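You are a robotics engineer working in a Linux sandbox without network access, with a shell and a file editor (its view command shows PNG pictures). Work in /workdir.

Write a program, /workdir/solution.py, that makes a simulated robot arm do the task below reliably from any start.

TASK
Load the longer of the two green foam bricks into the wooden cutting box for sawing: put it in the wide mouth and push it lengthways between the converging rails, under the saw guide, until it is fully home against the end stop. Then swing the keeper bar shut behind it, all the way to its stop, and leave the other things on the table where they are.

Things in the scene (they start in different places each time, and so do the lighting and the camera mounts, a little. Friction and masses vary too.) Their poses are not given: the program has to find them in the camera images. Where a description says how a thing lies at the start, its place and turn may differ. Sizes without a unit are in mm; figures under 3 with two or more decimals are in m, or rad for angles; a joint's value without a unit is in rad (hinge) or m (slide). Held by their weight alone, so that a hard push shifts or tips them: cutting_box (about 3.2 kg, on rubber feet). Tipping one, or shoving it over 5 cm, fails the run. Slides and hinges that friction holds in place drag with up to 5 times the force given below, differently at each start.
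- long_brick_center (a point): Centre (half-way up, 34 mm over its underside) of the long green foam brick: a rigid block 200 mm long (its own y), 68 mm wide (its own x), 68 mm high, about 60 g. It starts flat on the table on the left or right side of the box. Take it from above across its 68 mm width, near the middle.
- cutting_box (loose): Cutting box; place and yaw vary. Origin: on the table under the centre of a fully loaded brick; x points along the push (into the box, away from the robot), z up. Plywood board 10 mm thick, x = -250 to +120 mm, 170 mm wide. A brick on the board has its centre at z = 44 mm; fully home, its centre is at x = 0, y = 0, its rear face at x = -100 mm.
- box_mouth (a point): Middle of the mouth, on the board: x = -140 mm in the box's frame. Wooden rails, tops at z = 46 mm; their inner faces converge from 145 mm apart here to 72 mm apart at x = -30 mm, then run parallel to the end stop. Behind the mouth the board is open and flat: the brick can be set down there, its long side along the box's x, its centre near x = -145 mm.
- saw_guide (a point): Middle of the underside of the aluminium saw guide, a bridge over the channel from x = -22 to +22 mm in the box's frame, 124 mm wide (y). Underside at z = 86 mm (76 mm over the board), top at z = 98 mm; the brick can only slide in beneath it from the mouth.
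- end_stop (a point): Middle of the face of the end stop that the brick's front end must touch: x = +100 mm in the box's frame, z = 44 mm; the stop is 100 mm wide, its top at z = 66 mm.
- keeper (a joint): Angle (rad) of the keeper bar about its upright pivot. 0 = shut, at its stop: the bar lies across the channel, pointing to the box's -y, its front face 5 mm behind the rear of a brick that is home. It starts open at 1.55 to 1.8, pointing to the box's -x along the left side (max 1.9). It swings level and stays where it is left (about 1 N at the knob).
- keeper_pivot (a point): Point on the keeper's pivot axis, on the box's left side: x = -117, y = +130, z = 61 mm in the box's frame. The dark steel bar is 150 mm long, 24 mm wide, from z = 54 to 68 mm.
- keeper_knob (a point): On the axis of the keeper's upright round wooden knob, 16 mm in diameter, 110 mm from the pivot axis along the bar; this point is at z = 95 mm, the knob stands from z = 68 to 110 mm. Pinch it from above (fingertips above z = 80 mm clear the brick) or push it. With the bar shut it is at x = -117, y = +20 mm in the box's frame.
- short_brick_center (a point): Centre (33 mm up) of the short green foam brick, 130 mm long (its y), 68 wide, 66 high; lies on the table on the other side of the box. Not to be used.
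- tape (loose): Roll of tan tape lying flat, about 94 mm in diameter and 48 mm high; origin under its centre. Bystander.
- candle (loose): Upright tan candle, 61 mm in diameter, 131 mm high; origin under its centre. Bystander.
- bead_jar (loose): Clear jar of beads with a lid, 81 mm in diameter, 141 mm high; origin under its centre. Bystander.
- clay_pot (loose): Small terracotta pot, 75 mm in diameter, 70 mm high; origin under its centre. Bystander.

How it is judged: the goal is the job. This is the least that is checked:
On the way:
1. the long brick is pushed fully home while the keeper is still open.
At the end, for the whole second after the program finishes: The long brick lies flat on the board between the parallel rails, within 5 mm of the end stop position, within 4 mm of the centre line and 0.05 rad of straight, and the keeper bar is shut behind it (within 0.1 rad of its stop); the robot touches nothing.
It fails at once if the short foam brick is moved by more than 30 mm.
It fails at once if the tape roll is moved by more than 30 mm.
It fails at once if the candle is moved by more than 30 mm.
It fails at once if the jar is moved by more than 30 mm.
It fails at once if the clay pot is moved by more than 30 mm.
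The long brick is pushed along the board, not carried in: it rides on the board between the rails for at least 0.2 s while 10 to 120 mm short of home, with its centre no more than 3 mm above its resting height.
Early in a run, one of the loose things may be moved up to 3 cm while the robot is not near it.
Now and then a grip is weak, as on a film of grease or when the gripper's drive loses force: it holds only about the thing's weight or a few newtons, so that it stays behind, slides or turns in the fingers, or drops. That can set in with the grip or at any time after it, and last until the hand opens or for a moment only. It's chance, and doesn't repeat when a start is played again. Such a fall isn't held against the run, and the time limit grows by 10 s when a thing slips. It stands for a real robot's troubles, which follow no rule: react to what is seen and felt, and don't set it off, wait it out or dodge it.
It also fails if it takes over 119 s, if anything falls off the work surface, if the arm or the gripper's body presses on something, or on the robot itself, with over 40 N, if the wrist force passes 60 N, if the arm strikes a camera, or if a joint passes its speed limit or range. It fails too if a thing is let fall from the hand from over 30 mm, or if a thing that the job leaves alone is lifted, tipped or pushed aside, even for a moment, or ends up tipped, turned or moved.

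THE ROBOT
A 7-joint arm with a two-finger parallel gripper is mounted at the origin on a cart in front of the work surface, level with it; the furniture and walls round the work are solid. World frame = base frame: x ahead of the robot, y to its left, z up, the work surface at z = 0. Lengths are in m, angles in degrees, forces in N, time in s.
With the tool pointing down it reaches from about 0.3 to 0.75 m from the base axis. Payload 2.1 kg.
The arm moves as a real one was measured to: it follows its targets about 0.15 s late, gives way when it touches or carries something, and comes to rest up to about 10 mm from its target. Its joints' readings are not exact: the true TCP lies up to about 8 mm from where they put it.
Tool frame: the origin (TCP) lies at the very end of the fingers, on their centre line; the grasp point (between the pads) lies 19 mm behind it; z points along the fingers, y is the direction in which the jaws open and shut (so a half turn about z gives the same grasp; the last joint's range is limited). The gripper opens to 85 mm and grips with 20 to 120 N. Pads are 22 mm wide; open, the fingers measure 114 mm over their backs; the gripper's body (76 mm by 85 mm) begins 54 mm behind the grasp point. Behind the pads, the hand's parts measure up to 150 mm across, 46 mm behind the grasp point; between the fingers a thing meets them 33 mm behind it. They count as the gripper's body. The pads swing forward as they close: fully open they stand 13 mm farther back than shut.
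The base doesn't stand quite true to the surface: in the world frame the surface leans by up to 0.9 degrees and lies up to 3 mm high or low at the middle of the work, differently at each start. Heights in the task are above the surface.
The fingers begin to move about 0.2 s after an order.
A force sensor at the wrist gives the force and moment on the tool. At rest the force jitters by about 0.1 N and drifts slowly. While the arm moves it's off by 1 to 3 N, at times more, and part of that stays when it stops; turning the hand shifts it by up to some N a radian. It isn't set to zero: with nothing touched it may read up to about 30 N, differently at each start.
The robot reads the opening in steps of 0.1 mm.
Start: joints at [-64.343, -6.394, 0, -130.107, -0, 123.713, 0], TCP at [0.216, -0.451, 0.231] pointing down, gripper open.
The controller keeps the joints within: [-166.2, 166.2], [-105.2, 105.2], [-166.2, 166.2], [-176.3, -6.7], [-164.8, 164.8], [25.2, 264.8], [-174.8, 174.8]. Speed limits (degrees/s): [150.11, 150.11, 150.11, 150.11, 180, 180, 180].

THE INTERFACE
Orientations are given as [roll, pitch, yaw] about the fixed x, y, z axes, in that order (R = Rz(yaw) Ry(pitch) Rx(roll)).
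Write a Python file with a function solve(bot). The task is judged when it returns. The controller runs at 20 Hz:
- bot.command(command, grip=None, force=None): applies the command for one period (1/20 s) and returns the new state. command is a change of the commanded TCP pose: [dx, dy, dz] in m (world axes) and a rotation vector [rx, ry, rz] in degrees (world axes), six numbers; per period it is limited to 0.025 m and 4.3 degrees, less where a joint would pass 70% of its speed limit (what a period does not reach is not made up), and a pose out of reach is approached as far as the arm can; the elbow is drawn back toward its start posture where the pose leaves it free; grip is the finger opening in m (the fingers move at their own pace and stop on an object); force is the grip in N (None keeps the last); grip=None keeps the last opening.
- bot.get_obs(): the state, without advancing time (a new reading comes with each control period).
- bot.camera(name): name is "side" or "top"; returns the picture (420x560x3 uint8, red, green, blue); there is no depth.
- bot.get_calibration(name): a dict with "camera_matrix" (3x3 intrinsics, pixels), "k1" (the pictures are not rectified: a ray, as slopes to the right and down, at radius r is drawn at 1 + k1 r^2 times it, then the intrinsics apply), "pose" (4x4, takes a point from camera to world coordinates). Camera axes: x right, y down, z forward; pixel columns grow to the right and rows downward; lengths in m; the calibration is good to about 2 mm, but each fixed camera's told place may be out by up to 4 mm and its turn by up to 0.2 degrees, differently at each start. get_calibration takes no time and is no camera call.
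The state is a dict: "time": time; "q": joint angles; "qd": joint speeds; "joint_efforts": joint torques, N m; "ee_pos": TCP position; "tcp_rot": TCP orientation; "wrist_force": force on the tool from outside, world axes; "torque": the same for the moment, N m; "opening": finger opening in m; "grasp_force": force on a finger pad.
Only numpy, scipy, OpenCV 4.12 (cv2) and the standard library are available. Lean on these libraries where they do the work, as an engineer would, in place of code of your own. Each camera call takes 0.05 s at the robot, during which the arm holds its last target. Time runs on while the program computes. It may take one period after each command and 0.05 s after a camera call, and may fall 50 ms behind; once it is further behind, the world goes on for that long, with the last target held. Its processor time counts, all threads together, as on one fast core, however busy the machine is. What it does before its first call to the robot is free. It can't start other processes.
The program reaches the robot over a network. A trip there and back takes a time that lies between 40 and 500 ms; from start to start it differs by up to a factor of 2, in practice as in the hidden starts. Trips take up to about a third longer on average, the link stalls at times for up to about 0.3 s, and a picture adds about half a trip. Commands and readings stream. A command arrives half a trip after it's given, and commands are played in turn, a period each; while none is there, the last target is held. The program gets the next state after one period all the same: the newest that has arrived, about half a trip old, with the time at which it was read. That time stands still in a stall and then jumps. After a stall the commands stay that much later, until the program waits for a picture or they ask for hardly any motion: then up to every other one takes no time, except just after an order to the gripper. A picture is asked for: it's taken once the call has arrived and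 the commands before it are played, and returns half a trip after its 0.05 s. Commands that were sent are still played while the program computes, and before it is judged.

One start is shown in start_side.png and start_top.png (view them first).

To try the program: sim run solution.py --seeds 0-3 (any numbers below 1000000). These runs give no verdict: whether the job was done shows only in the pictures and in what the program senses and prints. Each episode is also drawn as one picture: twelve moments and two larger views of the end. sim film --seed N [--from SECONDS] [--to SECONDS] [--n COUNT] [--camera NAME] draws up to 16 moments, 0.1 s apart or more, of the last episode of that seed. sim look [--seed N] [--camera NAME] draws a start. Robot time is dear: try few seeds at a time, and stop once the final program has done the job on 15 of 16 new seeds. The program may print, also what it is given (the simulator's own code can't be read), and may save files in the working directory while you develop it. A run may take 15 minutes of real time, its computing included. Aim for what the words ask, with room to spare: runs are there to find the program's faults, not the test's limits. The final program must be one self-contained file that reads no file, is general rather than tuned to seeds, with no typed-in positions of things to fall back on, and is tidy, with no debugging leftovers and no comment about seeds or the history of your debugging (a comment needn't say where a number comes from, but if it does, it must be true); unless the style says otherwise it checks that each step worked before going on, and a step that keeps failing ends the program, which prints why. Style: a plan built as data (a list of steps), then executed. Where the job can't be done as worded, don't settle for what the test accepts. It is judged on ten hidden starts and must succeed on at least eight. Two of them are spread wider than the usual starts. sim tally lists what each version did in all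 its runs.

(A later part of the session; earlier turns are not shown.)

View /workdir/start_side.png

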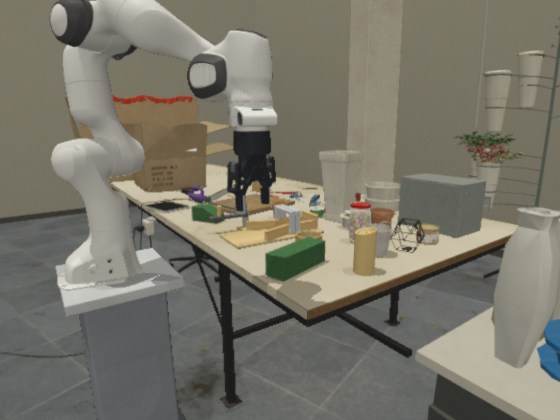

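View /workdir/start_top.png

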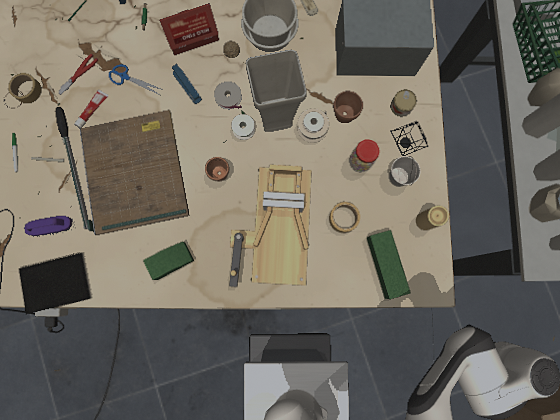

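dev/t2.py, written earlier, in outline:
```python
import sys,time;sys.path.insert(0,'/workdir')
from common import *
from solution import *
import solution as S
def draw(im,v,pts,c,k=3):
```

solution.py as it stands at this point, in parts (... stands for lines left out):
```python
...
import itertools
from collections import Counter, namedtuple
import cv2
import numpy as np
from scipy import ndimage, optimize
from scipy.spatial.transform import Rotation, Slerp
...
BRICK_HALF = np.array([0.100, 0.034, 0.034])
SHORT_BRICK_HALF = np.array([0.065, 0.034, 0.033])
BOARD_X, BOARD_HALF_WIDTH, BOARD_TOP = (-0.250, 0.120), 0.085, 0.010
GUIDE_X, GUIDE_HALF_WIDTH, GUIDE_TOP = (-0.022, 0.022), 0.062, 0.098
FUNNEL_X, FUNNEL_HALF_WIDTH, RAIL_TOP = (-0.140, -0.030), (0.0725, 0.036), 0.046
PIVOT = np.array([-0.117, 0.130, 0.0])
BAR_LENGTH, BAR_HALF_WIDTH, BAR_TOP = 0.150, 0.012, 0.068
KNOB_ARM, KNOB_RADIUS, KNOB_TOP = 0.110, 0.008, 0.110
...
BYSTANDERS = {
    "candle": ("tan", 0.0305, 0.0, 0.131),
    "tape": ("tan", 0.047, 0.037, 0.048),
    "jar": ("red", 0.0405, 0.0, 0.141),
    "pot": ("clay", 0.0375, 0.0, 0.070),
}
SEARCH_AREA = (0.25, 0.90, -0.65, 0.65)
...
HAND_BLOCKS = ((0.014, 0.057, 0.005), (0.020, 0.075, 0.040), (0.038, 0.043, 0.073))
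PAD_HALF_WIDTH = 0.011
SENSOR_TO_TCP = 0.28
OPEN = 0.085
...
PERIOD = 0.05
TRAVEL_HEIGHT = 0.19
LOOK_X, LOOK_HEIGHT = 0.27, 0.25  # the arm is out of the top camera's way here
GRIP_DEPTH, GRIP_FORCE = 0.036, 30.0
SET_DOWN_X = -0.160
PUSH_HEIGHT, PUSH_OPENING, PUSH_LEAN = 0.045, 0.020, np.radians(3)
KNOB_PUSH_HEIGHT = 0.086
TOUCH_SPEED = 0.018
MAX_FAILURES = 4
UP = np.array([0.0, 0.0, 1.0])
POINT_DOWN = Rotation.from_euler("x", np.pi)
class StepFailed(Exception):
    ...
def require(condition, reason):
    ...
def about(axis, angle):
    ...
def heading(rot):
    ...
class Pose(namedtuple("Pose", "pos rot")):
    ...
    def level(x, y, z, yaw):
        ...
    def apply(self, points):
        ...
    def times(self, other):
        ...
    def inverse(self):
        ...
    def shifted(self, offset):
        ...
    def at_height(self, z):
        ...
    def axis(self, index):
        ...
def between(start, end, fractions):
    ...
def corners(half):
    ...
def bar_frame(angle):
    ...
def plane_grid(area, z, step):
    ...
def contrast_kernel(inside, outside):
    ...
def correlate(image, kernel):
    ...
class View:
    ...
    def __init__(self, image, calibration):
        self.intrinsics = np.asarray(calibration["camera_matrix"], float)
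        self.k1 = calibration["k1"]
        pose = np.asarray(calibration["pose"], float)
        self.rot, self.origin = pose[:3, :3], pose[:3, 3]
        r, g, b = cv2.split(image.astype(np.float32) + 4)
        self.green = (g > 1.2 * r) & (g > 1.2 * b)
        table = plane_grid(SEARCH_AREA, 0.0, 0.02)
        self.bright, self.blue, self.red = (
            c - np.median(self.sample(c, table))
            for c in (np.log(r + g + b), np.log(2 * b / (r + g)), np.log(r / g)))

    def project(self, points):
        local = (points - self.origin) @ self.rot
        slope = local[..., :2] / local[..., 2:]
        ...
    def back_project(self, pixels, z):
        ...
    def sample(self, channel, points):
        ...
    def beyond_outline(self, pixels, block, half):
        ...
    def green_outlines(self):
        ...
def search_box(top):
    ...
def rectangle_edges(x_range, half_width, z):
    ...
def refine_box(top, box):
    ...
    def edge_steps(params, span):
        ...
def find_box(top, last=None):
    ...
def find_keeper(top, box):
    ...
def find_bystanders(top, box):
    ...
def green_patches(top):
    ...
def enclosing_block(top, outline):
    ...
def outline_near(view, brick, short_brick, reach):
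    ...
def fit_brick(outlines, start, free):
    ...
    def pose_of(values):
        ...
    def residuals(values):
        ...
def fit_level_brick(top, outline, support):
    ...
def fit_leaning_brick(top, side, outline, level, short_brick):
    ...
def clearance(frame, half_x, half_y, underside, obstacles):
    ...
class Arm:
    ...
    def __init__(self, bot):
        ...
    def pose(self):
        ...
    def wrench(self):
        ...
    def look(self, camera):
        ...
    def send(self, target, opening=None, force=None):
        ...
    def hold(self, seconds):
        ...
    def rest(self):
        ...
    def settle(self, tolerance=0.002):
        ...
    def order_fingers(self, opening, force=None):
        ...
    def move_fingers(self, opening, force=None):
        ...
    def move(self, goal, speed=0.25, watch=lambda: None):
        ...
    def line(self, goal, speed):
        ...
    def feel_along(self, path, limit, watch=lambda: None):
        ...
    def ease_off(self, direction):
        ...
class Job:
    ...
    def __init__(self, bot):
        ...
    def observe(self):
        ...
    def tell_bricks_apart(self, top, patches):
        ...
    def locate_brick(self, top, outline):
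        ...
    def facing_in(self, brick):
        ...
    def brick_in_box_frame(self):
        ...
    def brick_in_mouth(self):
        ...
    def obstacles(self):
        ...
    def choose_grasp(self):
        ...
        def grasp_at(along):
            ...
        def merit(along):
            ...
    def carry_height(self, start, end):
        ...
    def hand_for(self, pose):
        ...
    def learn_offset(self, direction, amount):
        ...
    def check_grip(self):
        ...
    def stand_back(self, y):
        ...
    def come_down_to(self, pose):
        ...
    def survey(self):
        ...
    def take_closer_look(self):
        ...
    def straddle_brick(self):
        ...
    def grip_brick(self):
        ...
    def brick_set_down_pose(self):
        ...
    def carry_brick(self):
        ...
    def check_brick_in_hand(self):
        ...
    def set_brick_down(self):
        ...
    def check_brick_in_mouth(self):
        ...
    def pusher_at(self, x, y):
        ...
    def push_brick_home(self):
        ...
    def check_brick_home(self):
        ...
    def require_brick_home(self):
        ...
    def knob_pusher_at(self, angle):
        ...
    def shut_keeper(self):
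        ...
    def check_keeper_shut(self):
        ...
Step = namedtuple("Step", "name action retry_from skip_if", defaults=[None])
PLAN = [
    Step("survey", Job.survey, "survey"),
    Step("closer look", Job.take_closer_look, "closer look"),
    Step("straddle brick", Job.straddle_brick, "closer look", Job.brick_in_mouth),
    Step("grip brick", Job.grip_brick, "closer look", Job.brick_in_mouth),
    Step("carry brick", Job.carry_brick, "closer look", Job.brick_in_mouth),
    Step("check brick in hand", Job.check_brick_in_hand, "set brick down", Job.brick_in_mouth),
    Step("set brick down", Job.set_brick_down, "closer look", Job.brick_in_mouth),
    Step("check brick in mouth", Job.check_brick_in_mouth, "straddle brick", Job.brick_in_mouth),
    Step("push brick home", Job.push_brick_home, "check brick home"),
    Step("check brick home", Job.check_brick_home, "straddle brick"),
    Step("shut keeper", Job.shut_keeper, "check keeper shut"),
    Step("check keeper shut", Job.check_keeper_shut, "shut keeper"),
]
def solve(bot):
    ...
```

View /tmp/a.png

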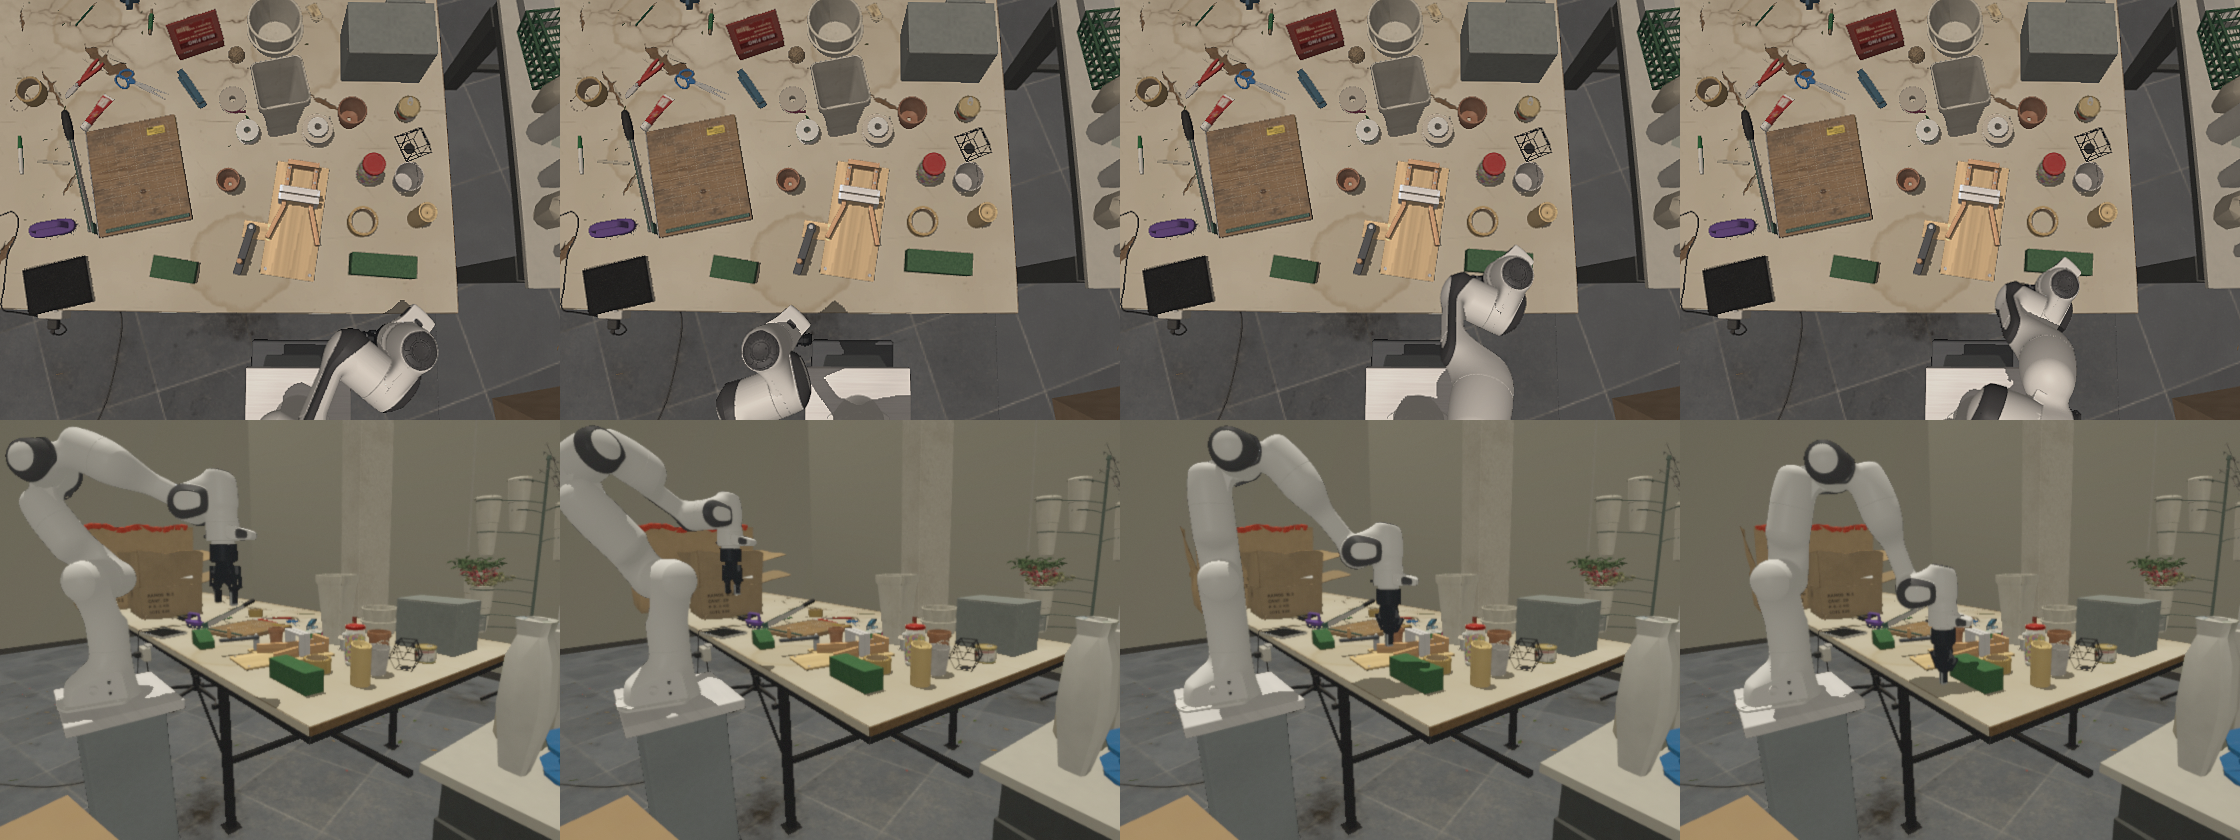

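```bash
cd /workdir/dev; cat > t3.py <<'E'
from t2 import *
o=[];o2=[]
for i in range(14):
    d=load(i)
    for n,oo,sl in(('top',o,np.s_[190:320,130:470]),('side',o2,np.s_[170:300,130:470])):
        v=View(d[n],d[n+'_cal']);im=d[n].astype('f4')
        m=(v.red<-.3)&(v.blue<.1);m[:sl[0].start]=0;m[sl[0].stop:]=0;m[:,:130]=0;m[:,470:]=0
        m=cv2.erode(m.astype('u1'),np.ones((3,3)))>0
        t=np.median([v.sample(im[...,k],plane_grid(SEARCH_AREA,0,.02)) for k in range(3)],axis=(1,2))
        print(i,n,t.round(),np.median(im[m],0),'red',np.percentile(v.red[m],[5,50,95]).round(2),'blue',np.percentile(v.blue[m],[5,50,95]).round(2),'br',np.percentile(v.bright[m],[5,50,95]).round(2))
        oo.append(np.clip(np.dstack([128+v.blue*250,128-v.red*250,128+v.bright*0]),0,255).astype('u1')[sl])
a=o+o2;a+=[a[0]*0]*2
cv2.imwrite('/tmp/a.png',np.vstack([np.hstack(a[i*5:i*5+5]) for i in range(6)]))
E
python3 t3.py
```

View /tmp/a.png

```text
0 top [166. 148. 115.] [63. 85. 57.] red [-0.41 -0.39 -0.36] blue [-0.02  0.    0.02] br [-0.78 -0.72 -0.67]
0 side [146. 122.  92.] [53. 80. 46.] red [-0.5  -0.47 -0.44] blue [-0.1  -0.07 -0.03] br [-0.82 -0.64 -0.31]
1 top [165. 149. 121.] [63. 85. 59.] red [-0.4  -0.37 -0.35] blue [-0.03 -0.01  0.01] br [-0.82 -0.72 -0.66]
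1 side [134. 119.  98.] [43. 65. 42.] red [-0.5  -0.46 -0.42] blue [-0.09 -0.06 -0.01] br [-0.85 -0.79 -0.27]
2 top [167. 150. 123.] [64. 86. 61.] red [-0.4  -0.37 -0.35] blue [-0.03 -0.01  0.01] br [-0.8  -0.72 -0.66]
2 side [130. 115.  94.] [41. 61. 38.] red [-0.49 -0.45 -0.41] blue [-0.1  -0.07 -0.02] br [-0.85 -0.8  -0.19]
3 top [172. 154. 124.] [63. 85. 59.] red [-0.41 -0.38 -0.36] blue [-0.03 -0.01  0.01] br [-0.91 -0.76 -0.69]
3 side [146. 129. 100.] [48. 74. 46.] red [-0.5  -0.46 -0.44] blue [-0.09 -0.06 -0.02] br [-0.81 -0.76 -0.3 ]
4 top [175. 166. 132.] [67. 93. 63.] red [-0.34 -0.32 -0.3 ] blue [-0.07 -0.05 -0.04] br [-0.78 -0.72 -0.67]
4 side [132. 116.  90.] [ 81. 115.  69.] red [-0.42 -0.4  -0.37] blue [-0.12 -0.1  -0.08] br [-0.27 -0.2  -0.15]
numpy/_core/fromnumeric.py:3860: RuntimeWarning: Mean of empty slice.
  return _methods._mean(a, axis=axis, dtype=dtype,
numpy/_core/_methods.py:136: RuntimeWarning: invalid value encountered in divide
  ret = um.true_divide(
Traceback (most recent call last):
  File "/workdir/dev/t3.py", line 10, in <module>
    print(i,n,t.round(),np.median(im[m],0),'red',np.percentile(v.red[m],[5,50,95]).round(2),'blue',np.percentile(v.blue[m],[5,50,95]).round(2),'br',np.percentile(v.bright[m],[5,50,95]).round(2))
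                                                 ~~~~~~~~~~~~~^^^^^^^^^^^^^^^^^^^^
IndexError: index -1 is out of bounds for axis 0 with size 0
```

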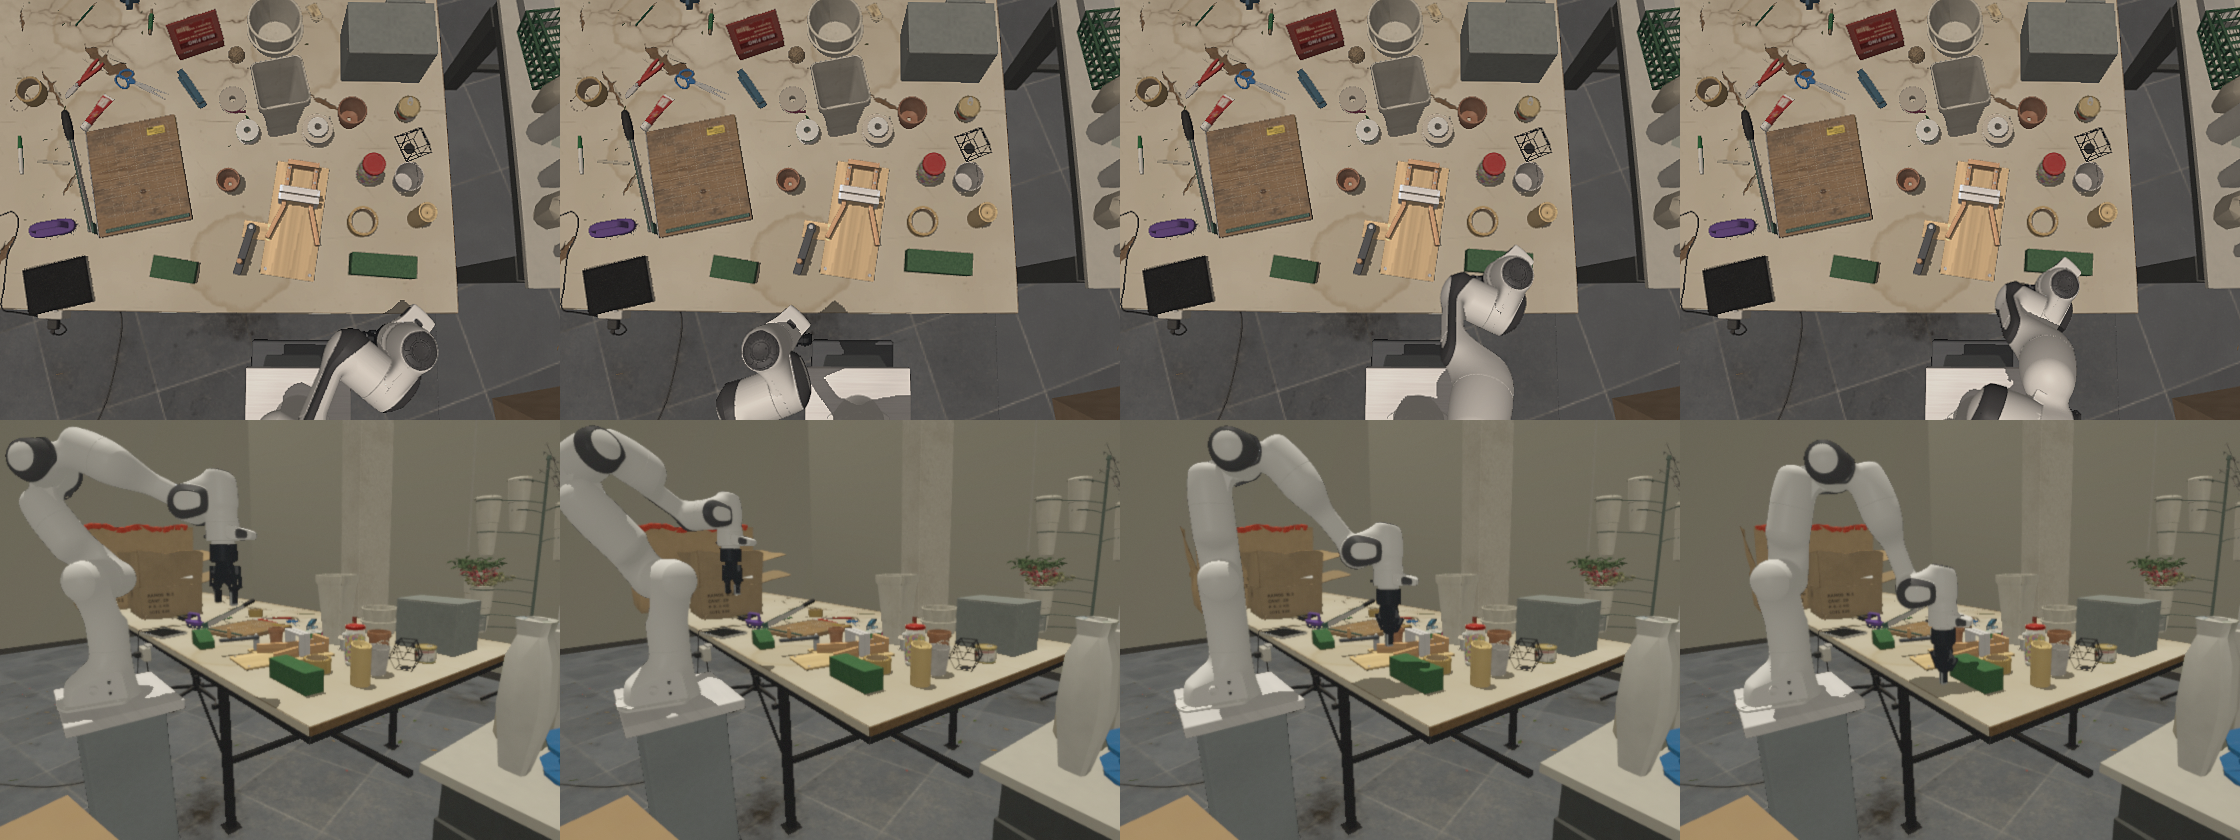

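```bash
cd /workdir/dev; sed -i 's/v.red<-.3/v.red<-.17/' t3.py; python3 t3.py
```

```text
0 top [166. 148. 115.] [63. 85. 57.] red [-0.41 -0.39 -0.36] blue [-0.02  0.    0.02] br [-0.79 -0.72 -0.67]
0 side [146. 122.  92.] [53. 80. 47.] red [-0.5  -0.47 -0.44] blue [-0.1  -0.07 -0.03] br [-0.82 -0.64 -0.31]
1 top [165. 149. 121.] [62. 85. 59.] red [-0.4  -0.37 -0.35] blue [-0.03 -0.01  0.01] br [-0.83 -0.73 -0.66]
1 side [134. 119.  98.] [43. 66. 42.] red [-0.49 -0.46 -0.42] blue [-0.09 -0.06 -0.01] br [-0.85 -0.79 -0.26]
2 top [167. 150. 123.] [64. 86. 61.] red [-0.4  -0.37 -0.33] blue [-0.03 -0.01  0.04] br [-1.45 -0.72 -0.66]
2 side [130. 115.  94.] [41. 61. 38.] red [-0.49 -0.45 -0.41] blue [-0.1  -0.07 -0.02] br [-0.85 -0.8  -0.19]
3 top [172. 154. 124.] [63. 85. 59.] red [-0.41 -0.38 -0.36] blue [-0.03 -0.01  0.01] br [-0.91 -0.76 -0.69]
3 side [146. 129. 100.] [48. 74. 46.] red [-0.49 -0.46 -0.44] blue [-0.09 -0.06 -0.02] br [-0.81 -0.76 -0.3 ]
4 top [175. 166. 132.] [68. 94. 64.] red [-0.33 -0.31 -0.25] blue [-0.07 -0.05  0.02] br [-1.7  -0.72 -0.65]
4 side [132. 116.  90.] [56. 69. 44.] red [-0.41 -0.3  -0.22] blue [-0.12 -0.09 -0.06] br [-0.69 -0.62 -0.17]
5 top [173. 165. 124.] [69. 93. 63.] red [-0.31 -0.28 -0.26] blue [-0.08 -0.06 -0.04] br [-0.78 -0.7  -0.63]
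5 side [146. 128.  99.] [ 76. 113.  65.] red [-0.49 -0.45 -0.42] blue [-0.12 -0.09 -0.05] br [-0.8  -0.31 -0.08]
6 top [158. 144. 116.] [70. 88. 64.] red [-0.28 -0.25 -0.21] blue [-0.06 -0.04 -0.03] br [-0.66 -0.6  -0.55]
6 side [132. 116.  95.] [43.  69.  42.5] red [-0.54 -0.5  -0.45] blue [-0.12 -0.08 -0.05] br [-0.95 -0.73 -0.3 ]
7 top [157. 141. 113.] [58. 80. 55.] red [-0.42 -0.38 -0.36] blue [-0.03 -0.02  0.  ] br [-0.81 -0.73 -0.67]
7 side [148. 139. 113.] [64. 77. 51.] red [-0.46 -0.3  -0.2 ] blue [-0.14 -0.1  -0.07] br [-0.86 -0.66 -0.1 ]
8 top [175. 157. 129.] [65. 89. 61.] red [-0.4  -0.37 -0.35] blue [-0.04 -0.02 -0.  ] br [-0.86 -0.74 -0.66]
8 side [150. 137. 112.] [105. 139.  88.] red [-0.34 -0.33 -0.31] blue [-0.12 -0.11 -0.09] br [-0.21 -0.14 -0.12]
9 top [178. 166. 125.] [71. 95. 64.] red [-0.32 -0.29 -0.27] blue [-0.07 -0.05 -0.03] br [-0.77 -0.68 -0.61]
9 side [158. 135.  98.] [103. 129.  77.] red [-0.34 -0.31 -0.21] blue [-0.12 -0.1  -0.08] br [-0.52 -0.21 -0.17]
10 top [179. 159. 126.] [78. 95. 68.] red [-0.34 -0.31 -0.26] blue [-0.02 -0.01  0.01] br [-0.71 -0.65 -0.6 ]
10 side [154. 131.  96.] [ 90. 110.  68.] red [-0.28 -0.23 -0.18] blue [-0.11 -0.09 -0.06] br [-0.49 -0.33 -0.27]
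11 top [130. 110.  93.] [60. 81. 57.] red [-0.41 -0.38 -0.35] blue [-0.03 -0.01  0.01] br [-0.66 -0.47 -0.39]
11 side [140. 124.  91.] [71. 85. 58.] red [-0.32 -0.25 -0.21] blue [-0.08 -0.06 -0.03] br [-0.55 -0.5  -0.32]
12 top [179. 163. 130.] [65. 90. 62.] red [-0.41 -0.38 -0.33] blue [-0.04 -0.02  0.03] br [-1.67 -0.76 -0.69]
12 side [142. 136. 113.] [44. 69. 43.] red [-0.5  -0.46 -0.43] blue [-0.14 -0.1  -0.06] br [-0.99 -0.85 -0.2 ]
13 top [164. 147. 119.] [72. 90. 65.] red [-0.32 -0.29 -0.27] blue [-0.03 -0.02 -0.  ] br [-0.69 -0.63 -0.58]
13 side [144. 129. 106.] [47. 72. 45.] red [-0.49 -0.46 -0.42] blue [-0.1  -0.07 -0.04] br [-0.85 -0.78 -0.23]
```

View /tmp/a.png

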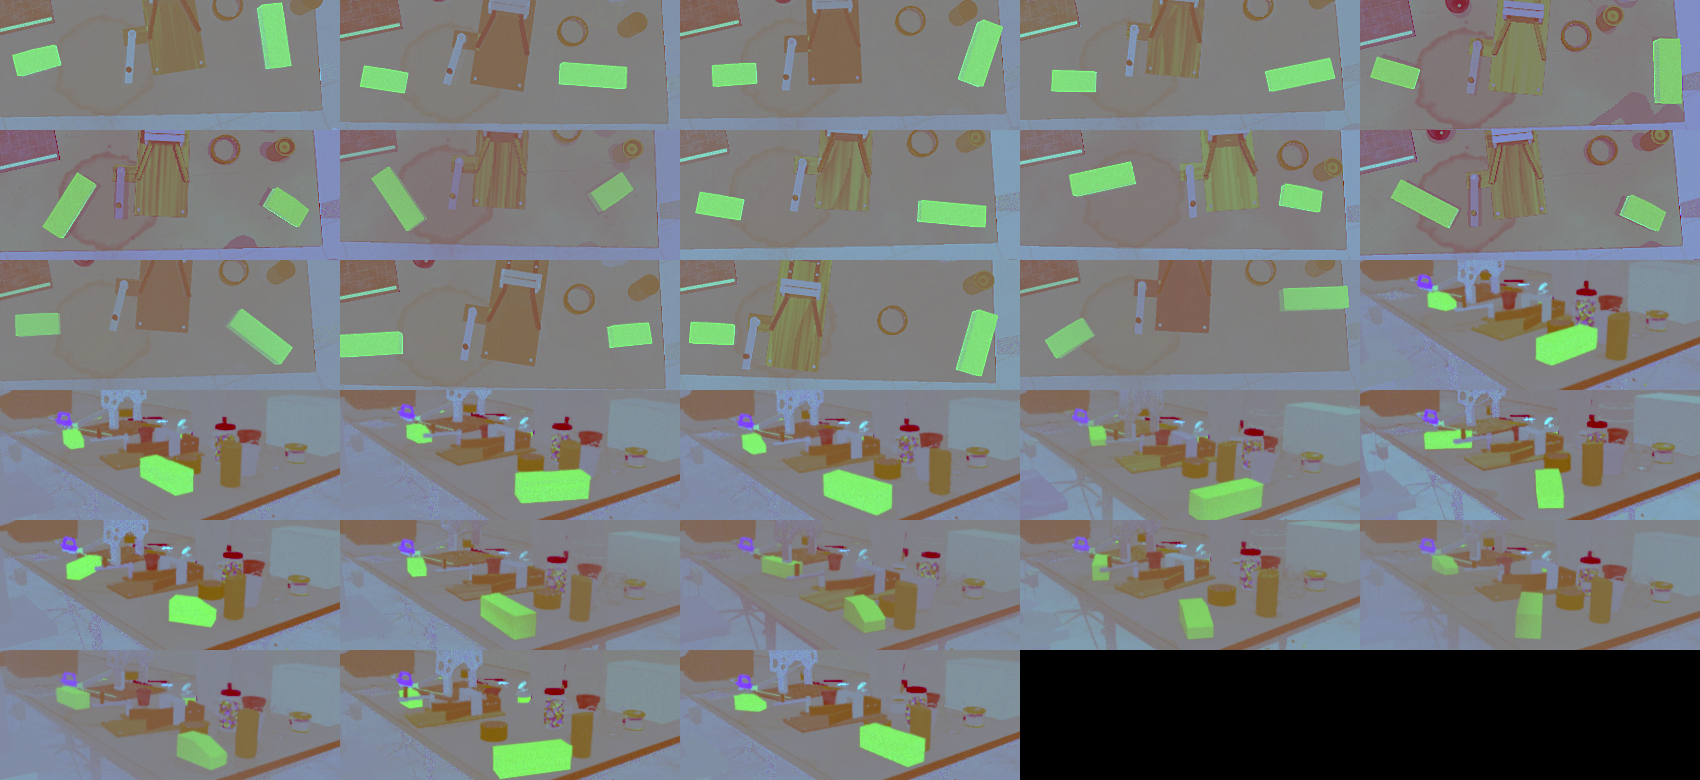

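```bash
cd /workdir; python3 - <<'E'
s=open('solution.py').read()
s=s.replace("""        self.green = (g > 1.2 * r) & (g > 1.2 * b)
""","")
s=s.replace("""np.log(r / g)))
""","""np.log(r / g)))
        # Shaded faces show less colour, so the darker a pixel is, the less is asked of it.
        greenness = -self.red - np.maximum(self.blue, 0)
        self.green = greenness > np.interp(self.bright, [-0.8, -0.3, 0.0], [0.06, 0.12, 0.2])
""")
open('solution.py','w').write(s)
E
cd dev; cat > t3.py <<'E'
from t2 import *
o=[]
for i in (2,4,5,6,8,9,10,11,12,13):
    d=load(i)
    for n,sl in(('top',np.s_[190:320,130:470]),('side',np.s_[170:300,130:470])):
        v=View(d[n],d[n+'_cal']);im=d[n][...,::-1].copy()
        for c in v.green_outlines(): c=c.astype(int);im[c[:,1],c[:,0]]=(0,0,255)
        o.append(cv2.resize(im[sl],None,fx=1.5,fy=1.5))
cv2.imwrite('/tmp/b.png',np.vstack([np.hstack(o[i*4:i*4+4]) for i in range(5)]))
E
python3 t3.py; python3 t2.py
```

```text
0 [ 0.691 -0.017] 0.135 seen 0.86 kp 1.79 3 [ 0.547 -0.347  0.034] lean [ 2.085 -1.145 -2.801] 3.5 g 0.0 0.135 [0.131, 0.048, 0.141, 0.07] [0.01 0.48 0.05 0.03 0.09 0.01 0.19]
1 [0.674 0.001] -0.148 seen 0.90 kp 1.71 3 [ 0.463 -0.258  0.034] lean [ 0.125 -0.204 -2.928] 1.4 g 0.0 0.135 [0.131, 0.048, 0.141, 0.07] [0.01 0.48 0.06 0.03 0.09 0.01 0.15]
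2 [0.664 0.04 ] 0.026 seen 0.88 kp 1.71 3 [ 0.504 -0.423  0.034] lean [ 0.708 -1.837 -5.536] 3.6 g 0.0 0.17 [0.131, 0.131, 0.048, 0.141, 0.07] [0.01 0.49 0.05 0.03 0.09 0.01 0.18]
3 [0.691 0.016] -0.125 seen 0.87 kp 1.57 3 [ 0.432 -0.354  0.034] lean [-0.858  0.05  -4.171] 1.2 g 0.0 0.135 [0.131, 0.048, 0.141, 0.07] [0.01 0.49 0.06 0.03 0.09 0.01 0.19]
4 [ 0.664 -0.005] -0.130 seen 0.89 kp 1.60 2 [ 0.466 -0.448  0.034] lean [1.246 0.824 3.215] 4.9 g 0.0 0.17 [0.131, 0.048, 0.141, 0.07] [0.01 0.49 0.06 0.03 0.09 0.01 0.18]
5 [ 0.666 -0.002] -0.069 seen 0.91 kp 1.54 2 [0.456 0.297 0.034] lean [ 0.232 -1.974  8.306] 3.3 g 0.0 0.135 [0.131, 0.048, 0.141, 0.07] [0.01 0.58 0.06 0.04 0.11 0.01 0.31]
6 [ 0.684 -0.002] -0.035 seen 0.89 kp 1.66 2 [0.453 0.321 0.034] lean [ 0.654 -0.119  7.499] 5.2 g 0.0 0.135 [0.131, 0.048, 0.141, 0.07] [0.01 0.48 0.05 0.03 0.09 0.01 0.25]
7 [ 0.677 -0.031] -0.083 seen 0.90 kp 1.67 3 [ 0.41  -0.347  0.034] lean [ 0.052 -0.213 -4.699] 2.1 g 0.0 0.135 [0.131, 0.048, 0.141, 0.07] [0.01 0.48 0.06 0.03 0.09 0.01 0.18]
8 [ 0.69 -0.12] 0.083 seen 0.90 kp 1.58 2 [0.532 0.273 0.034] lean [ 0.553  1.43  -6.788] 4.1 g 0.0 0.135 [0.131, 0.131, 0.048, 0.07] [0.01 0.47 0.05 0.03 0.09 0.01 0.16]
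9 [0.668 0.031] 0.086 seen 0.95 kp 1.66 2 [0.467 0.306 0.034] lean [ 0.215  0.726 -1.63 ] 2.1 g 0.0 0.135 [0.131, 0.131, 0.048, 0.141, 0.07] [0.01 0.47 0.05 0.03 0.09 0.01 0.17]
10 [ 0.709 -0.034] -0.107 seen 0.90 kp 1.72 3 [ 0.431 -0.313  0.034] lean [0.312 0.858 2.271] 1.9 g 0.0 0.135 [0.131, 0.048, 0.141, 0.07] [0.01 0.48 0.06 0.03 0.09 0.01 0.2 ]
11 [ 0.632 -0.045] -0.141 seen 0.89 kp 1.58 3 [0.431 0.415 0.034] lean [ 0.16  -0.628  0.329] 2.3 g 0.0 0.135 [0.131, 0.131, 0.131, 0.048, 0.141, 0.07] [0.01 0.48 0.06 0.03 0.09 0.02 0.16]
12 [0.589 0.129] -0.098 seen 0.90 kp 1.59 3 [ 0.437 -0.43   0.034] lean [0.194 0.569 1.821] 5.3 g 0.0 0.17 [0.131, 0.131, 0.048, 0.141, 0.07] [0.01 0.47 0.07 0.03 0.09 0.01 0.19]
13 [0.697 0.001] -0.073 seen 0.90 kp 1.58 2 [ 0.541 -0.394  0.034] lean [ 0.123  0.498 -0.515] 1.8 g -0.05 0.17 [0.131, 0.048, 0.141, 0.07, 0.07] [0.01 0.48 0.06 0.04 0.09 0.01 0.15]
```

View /tmp/a.png

View /tmp/b.png

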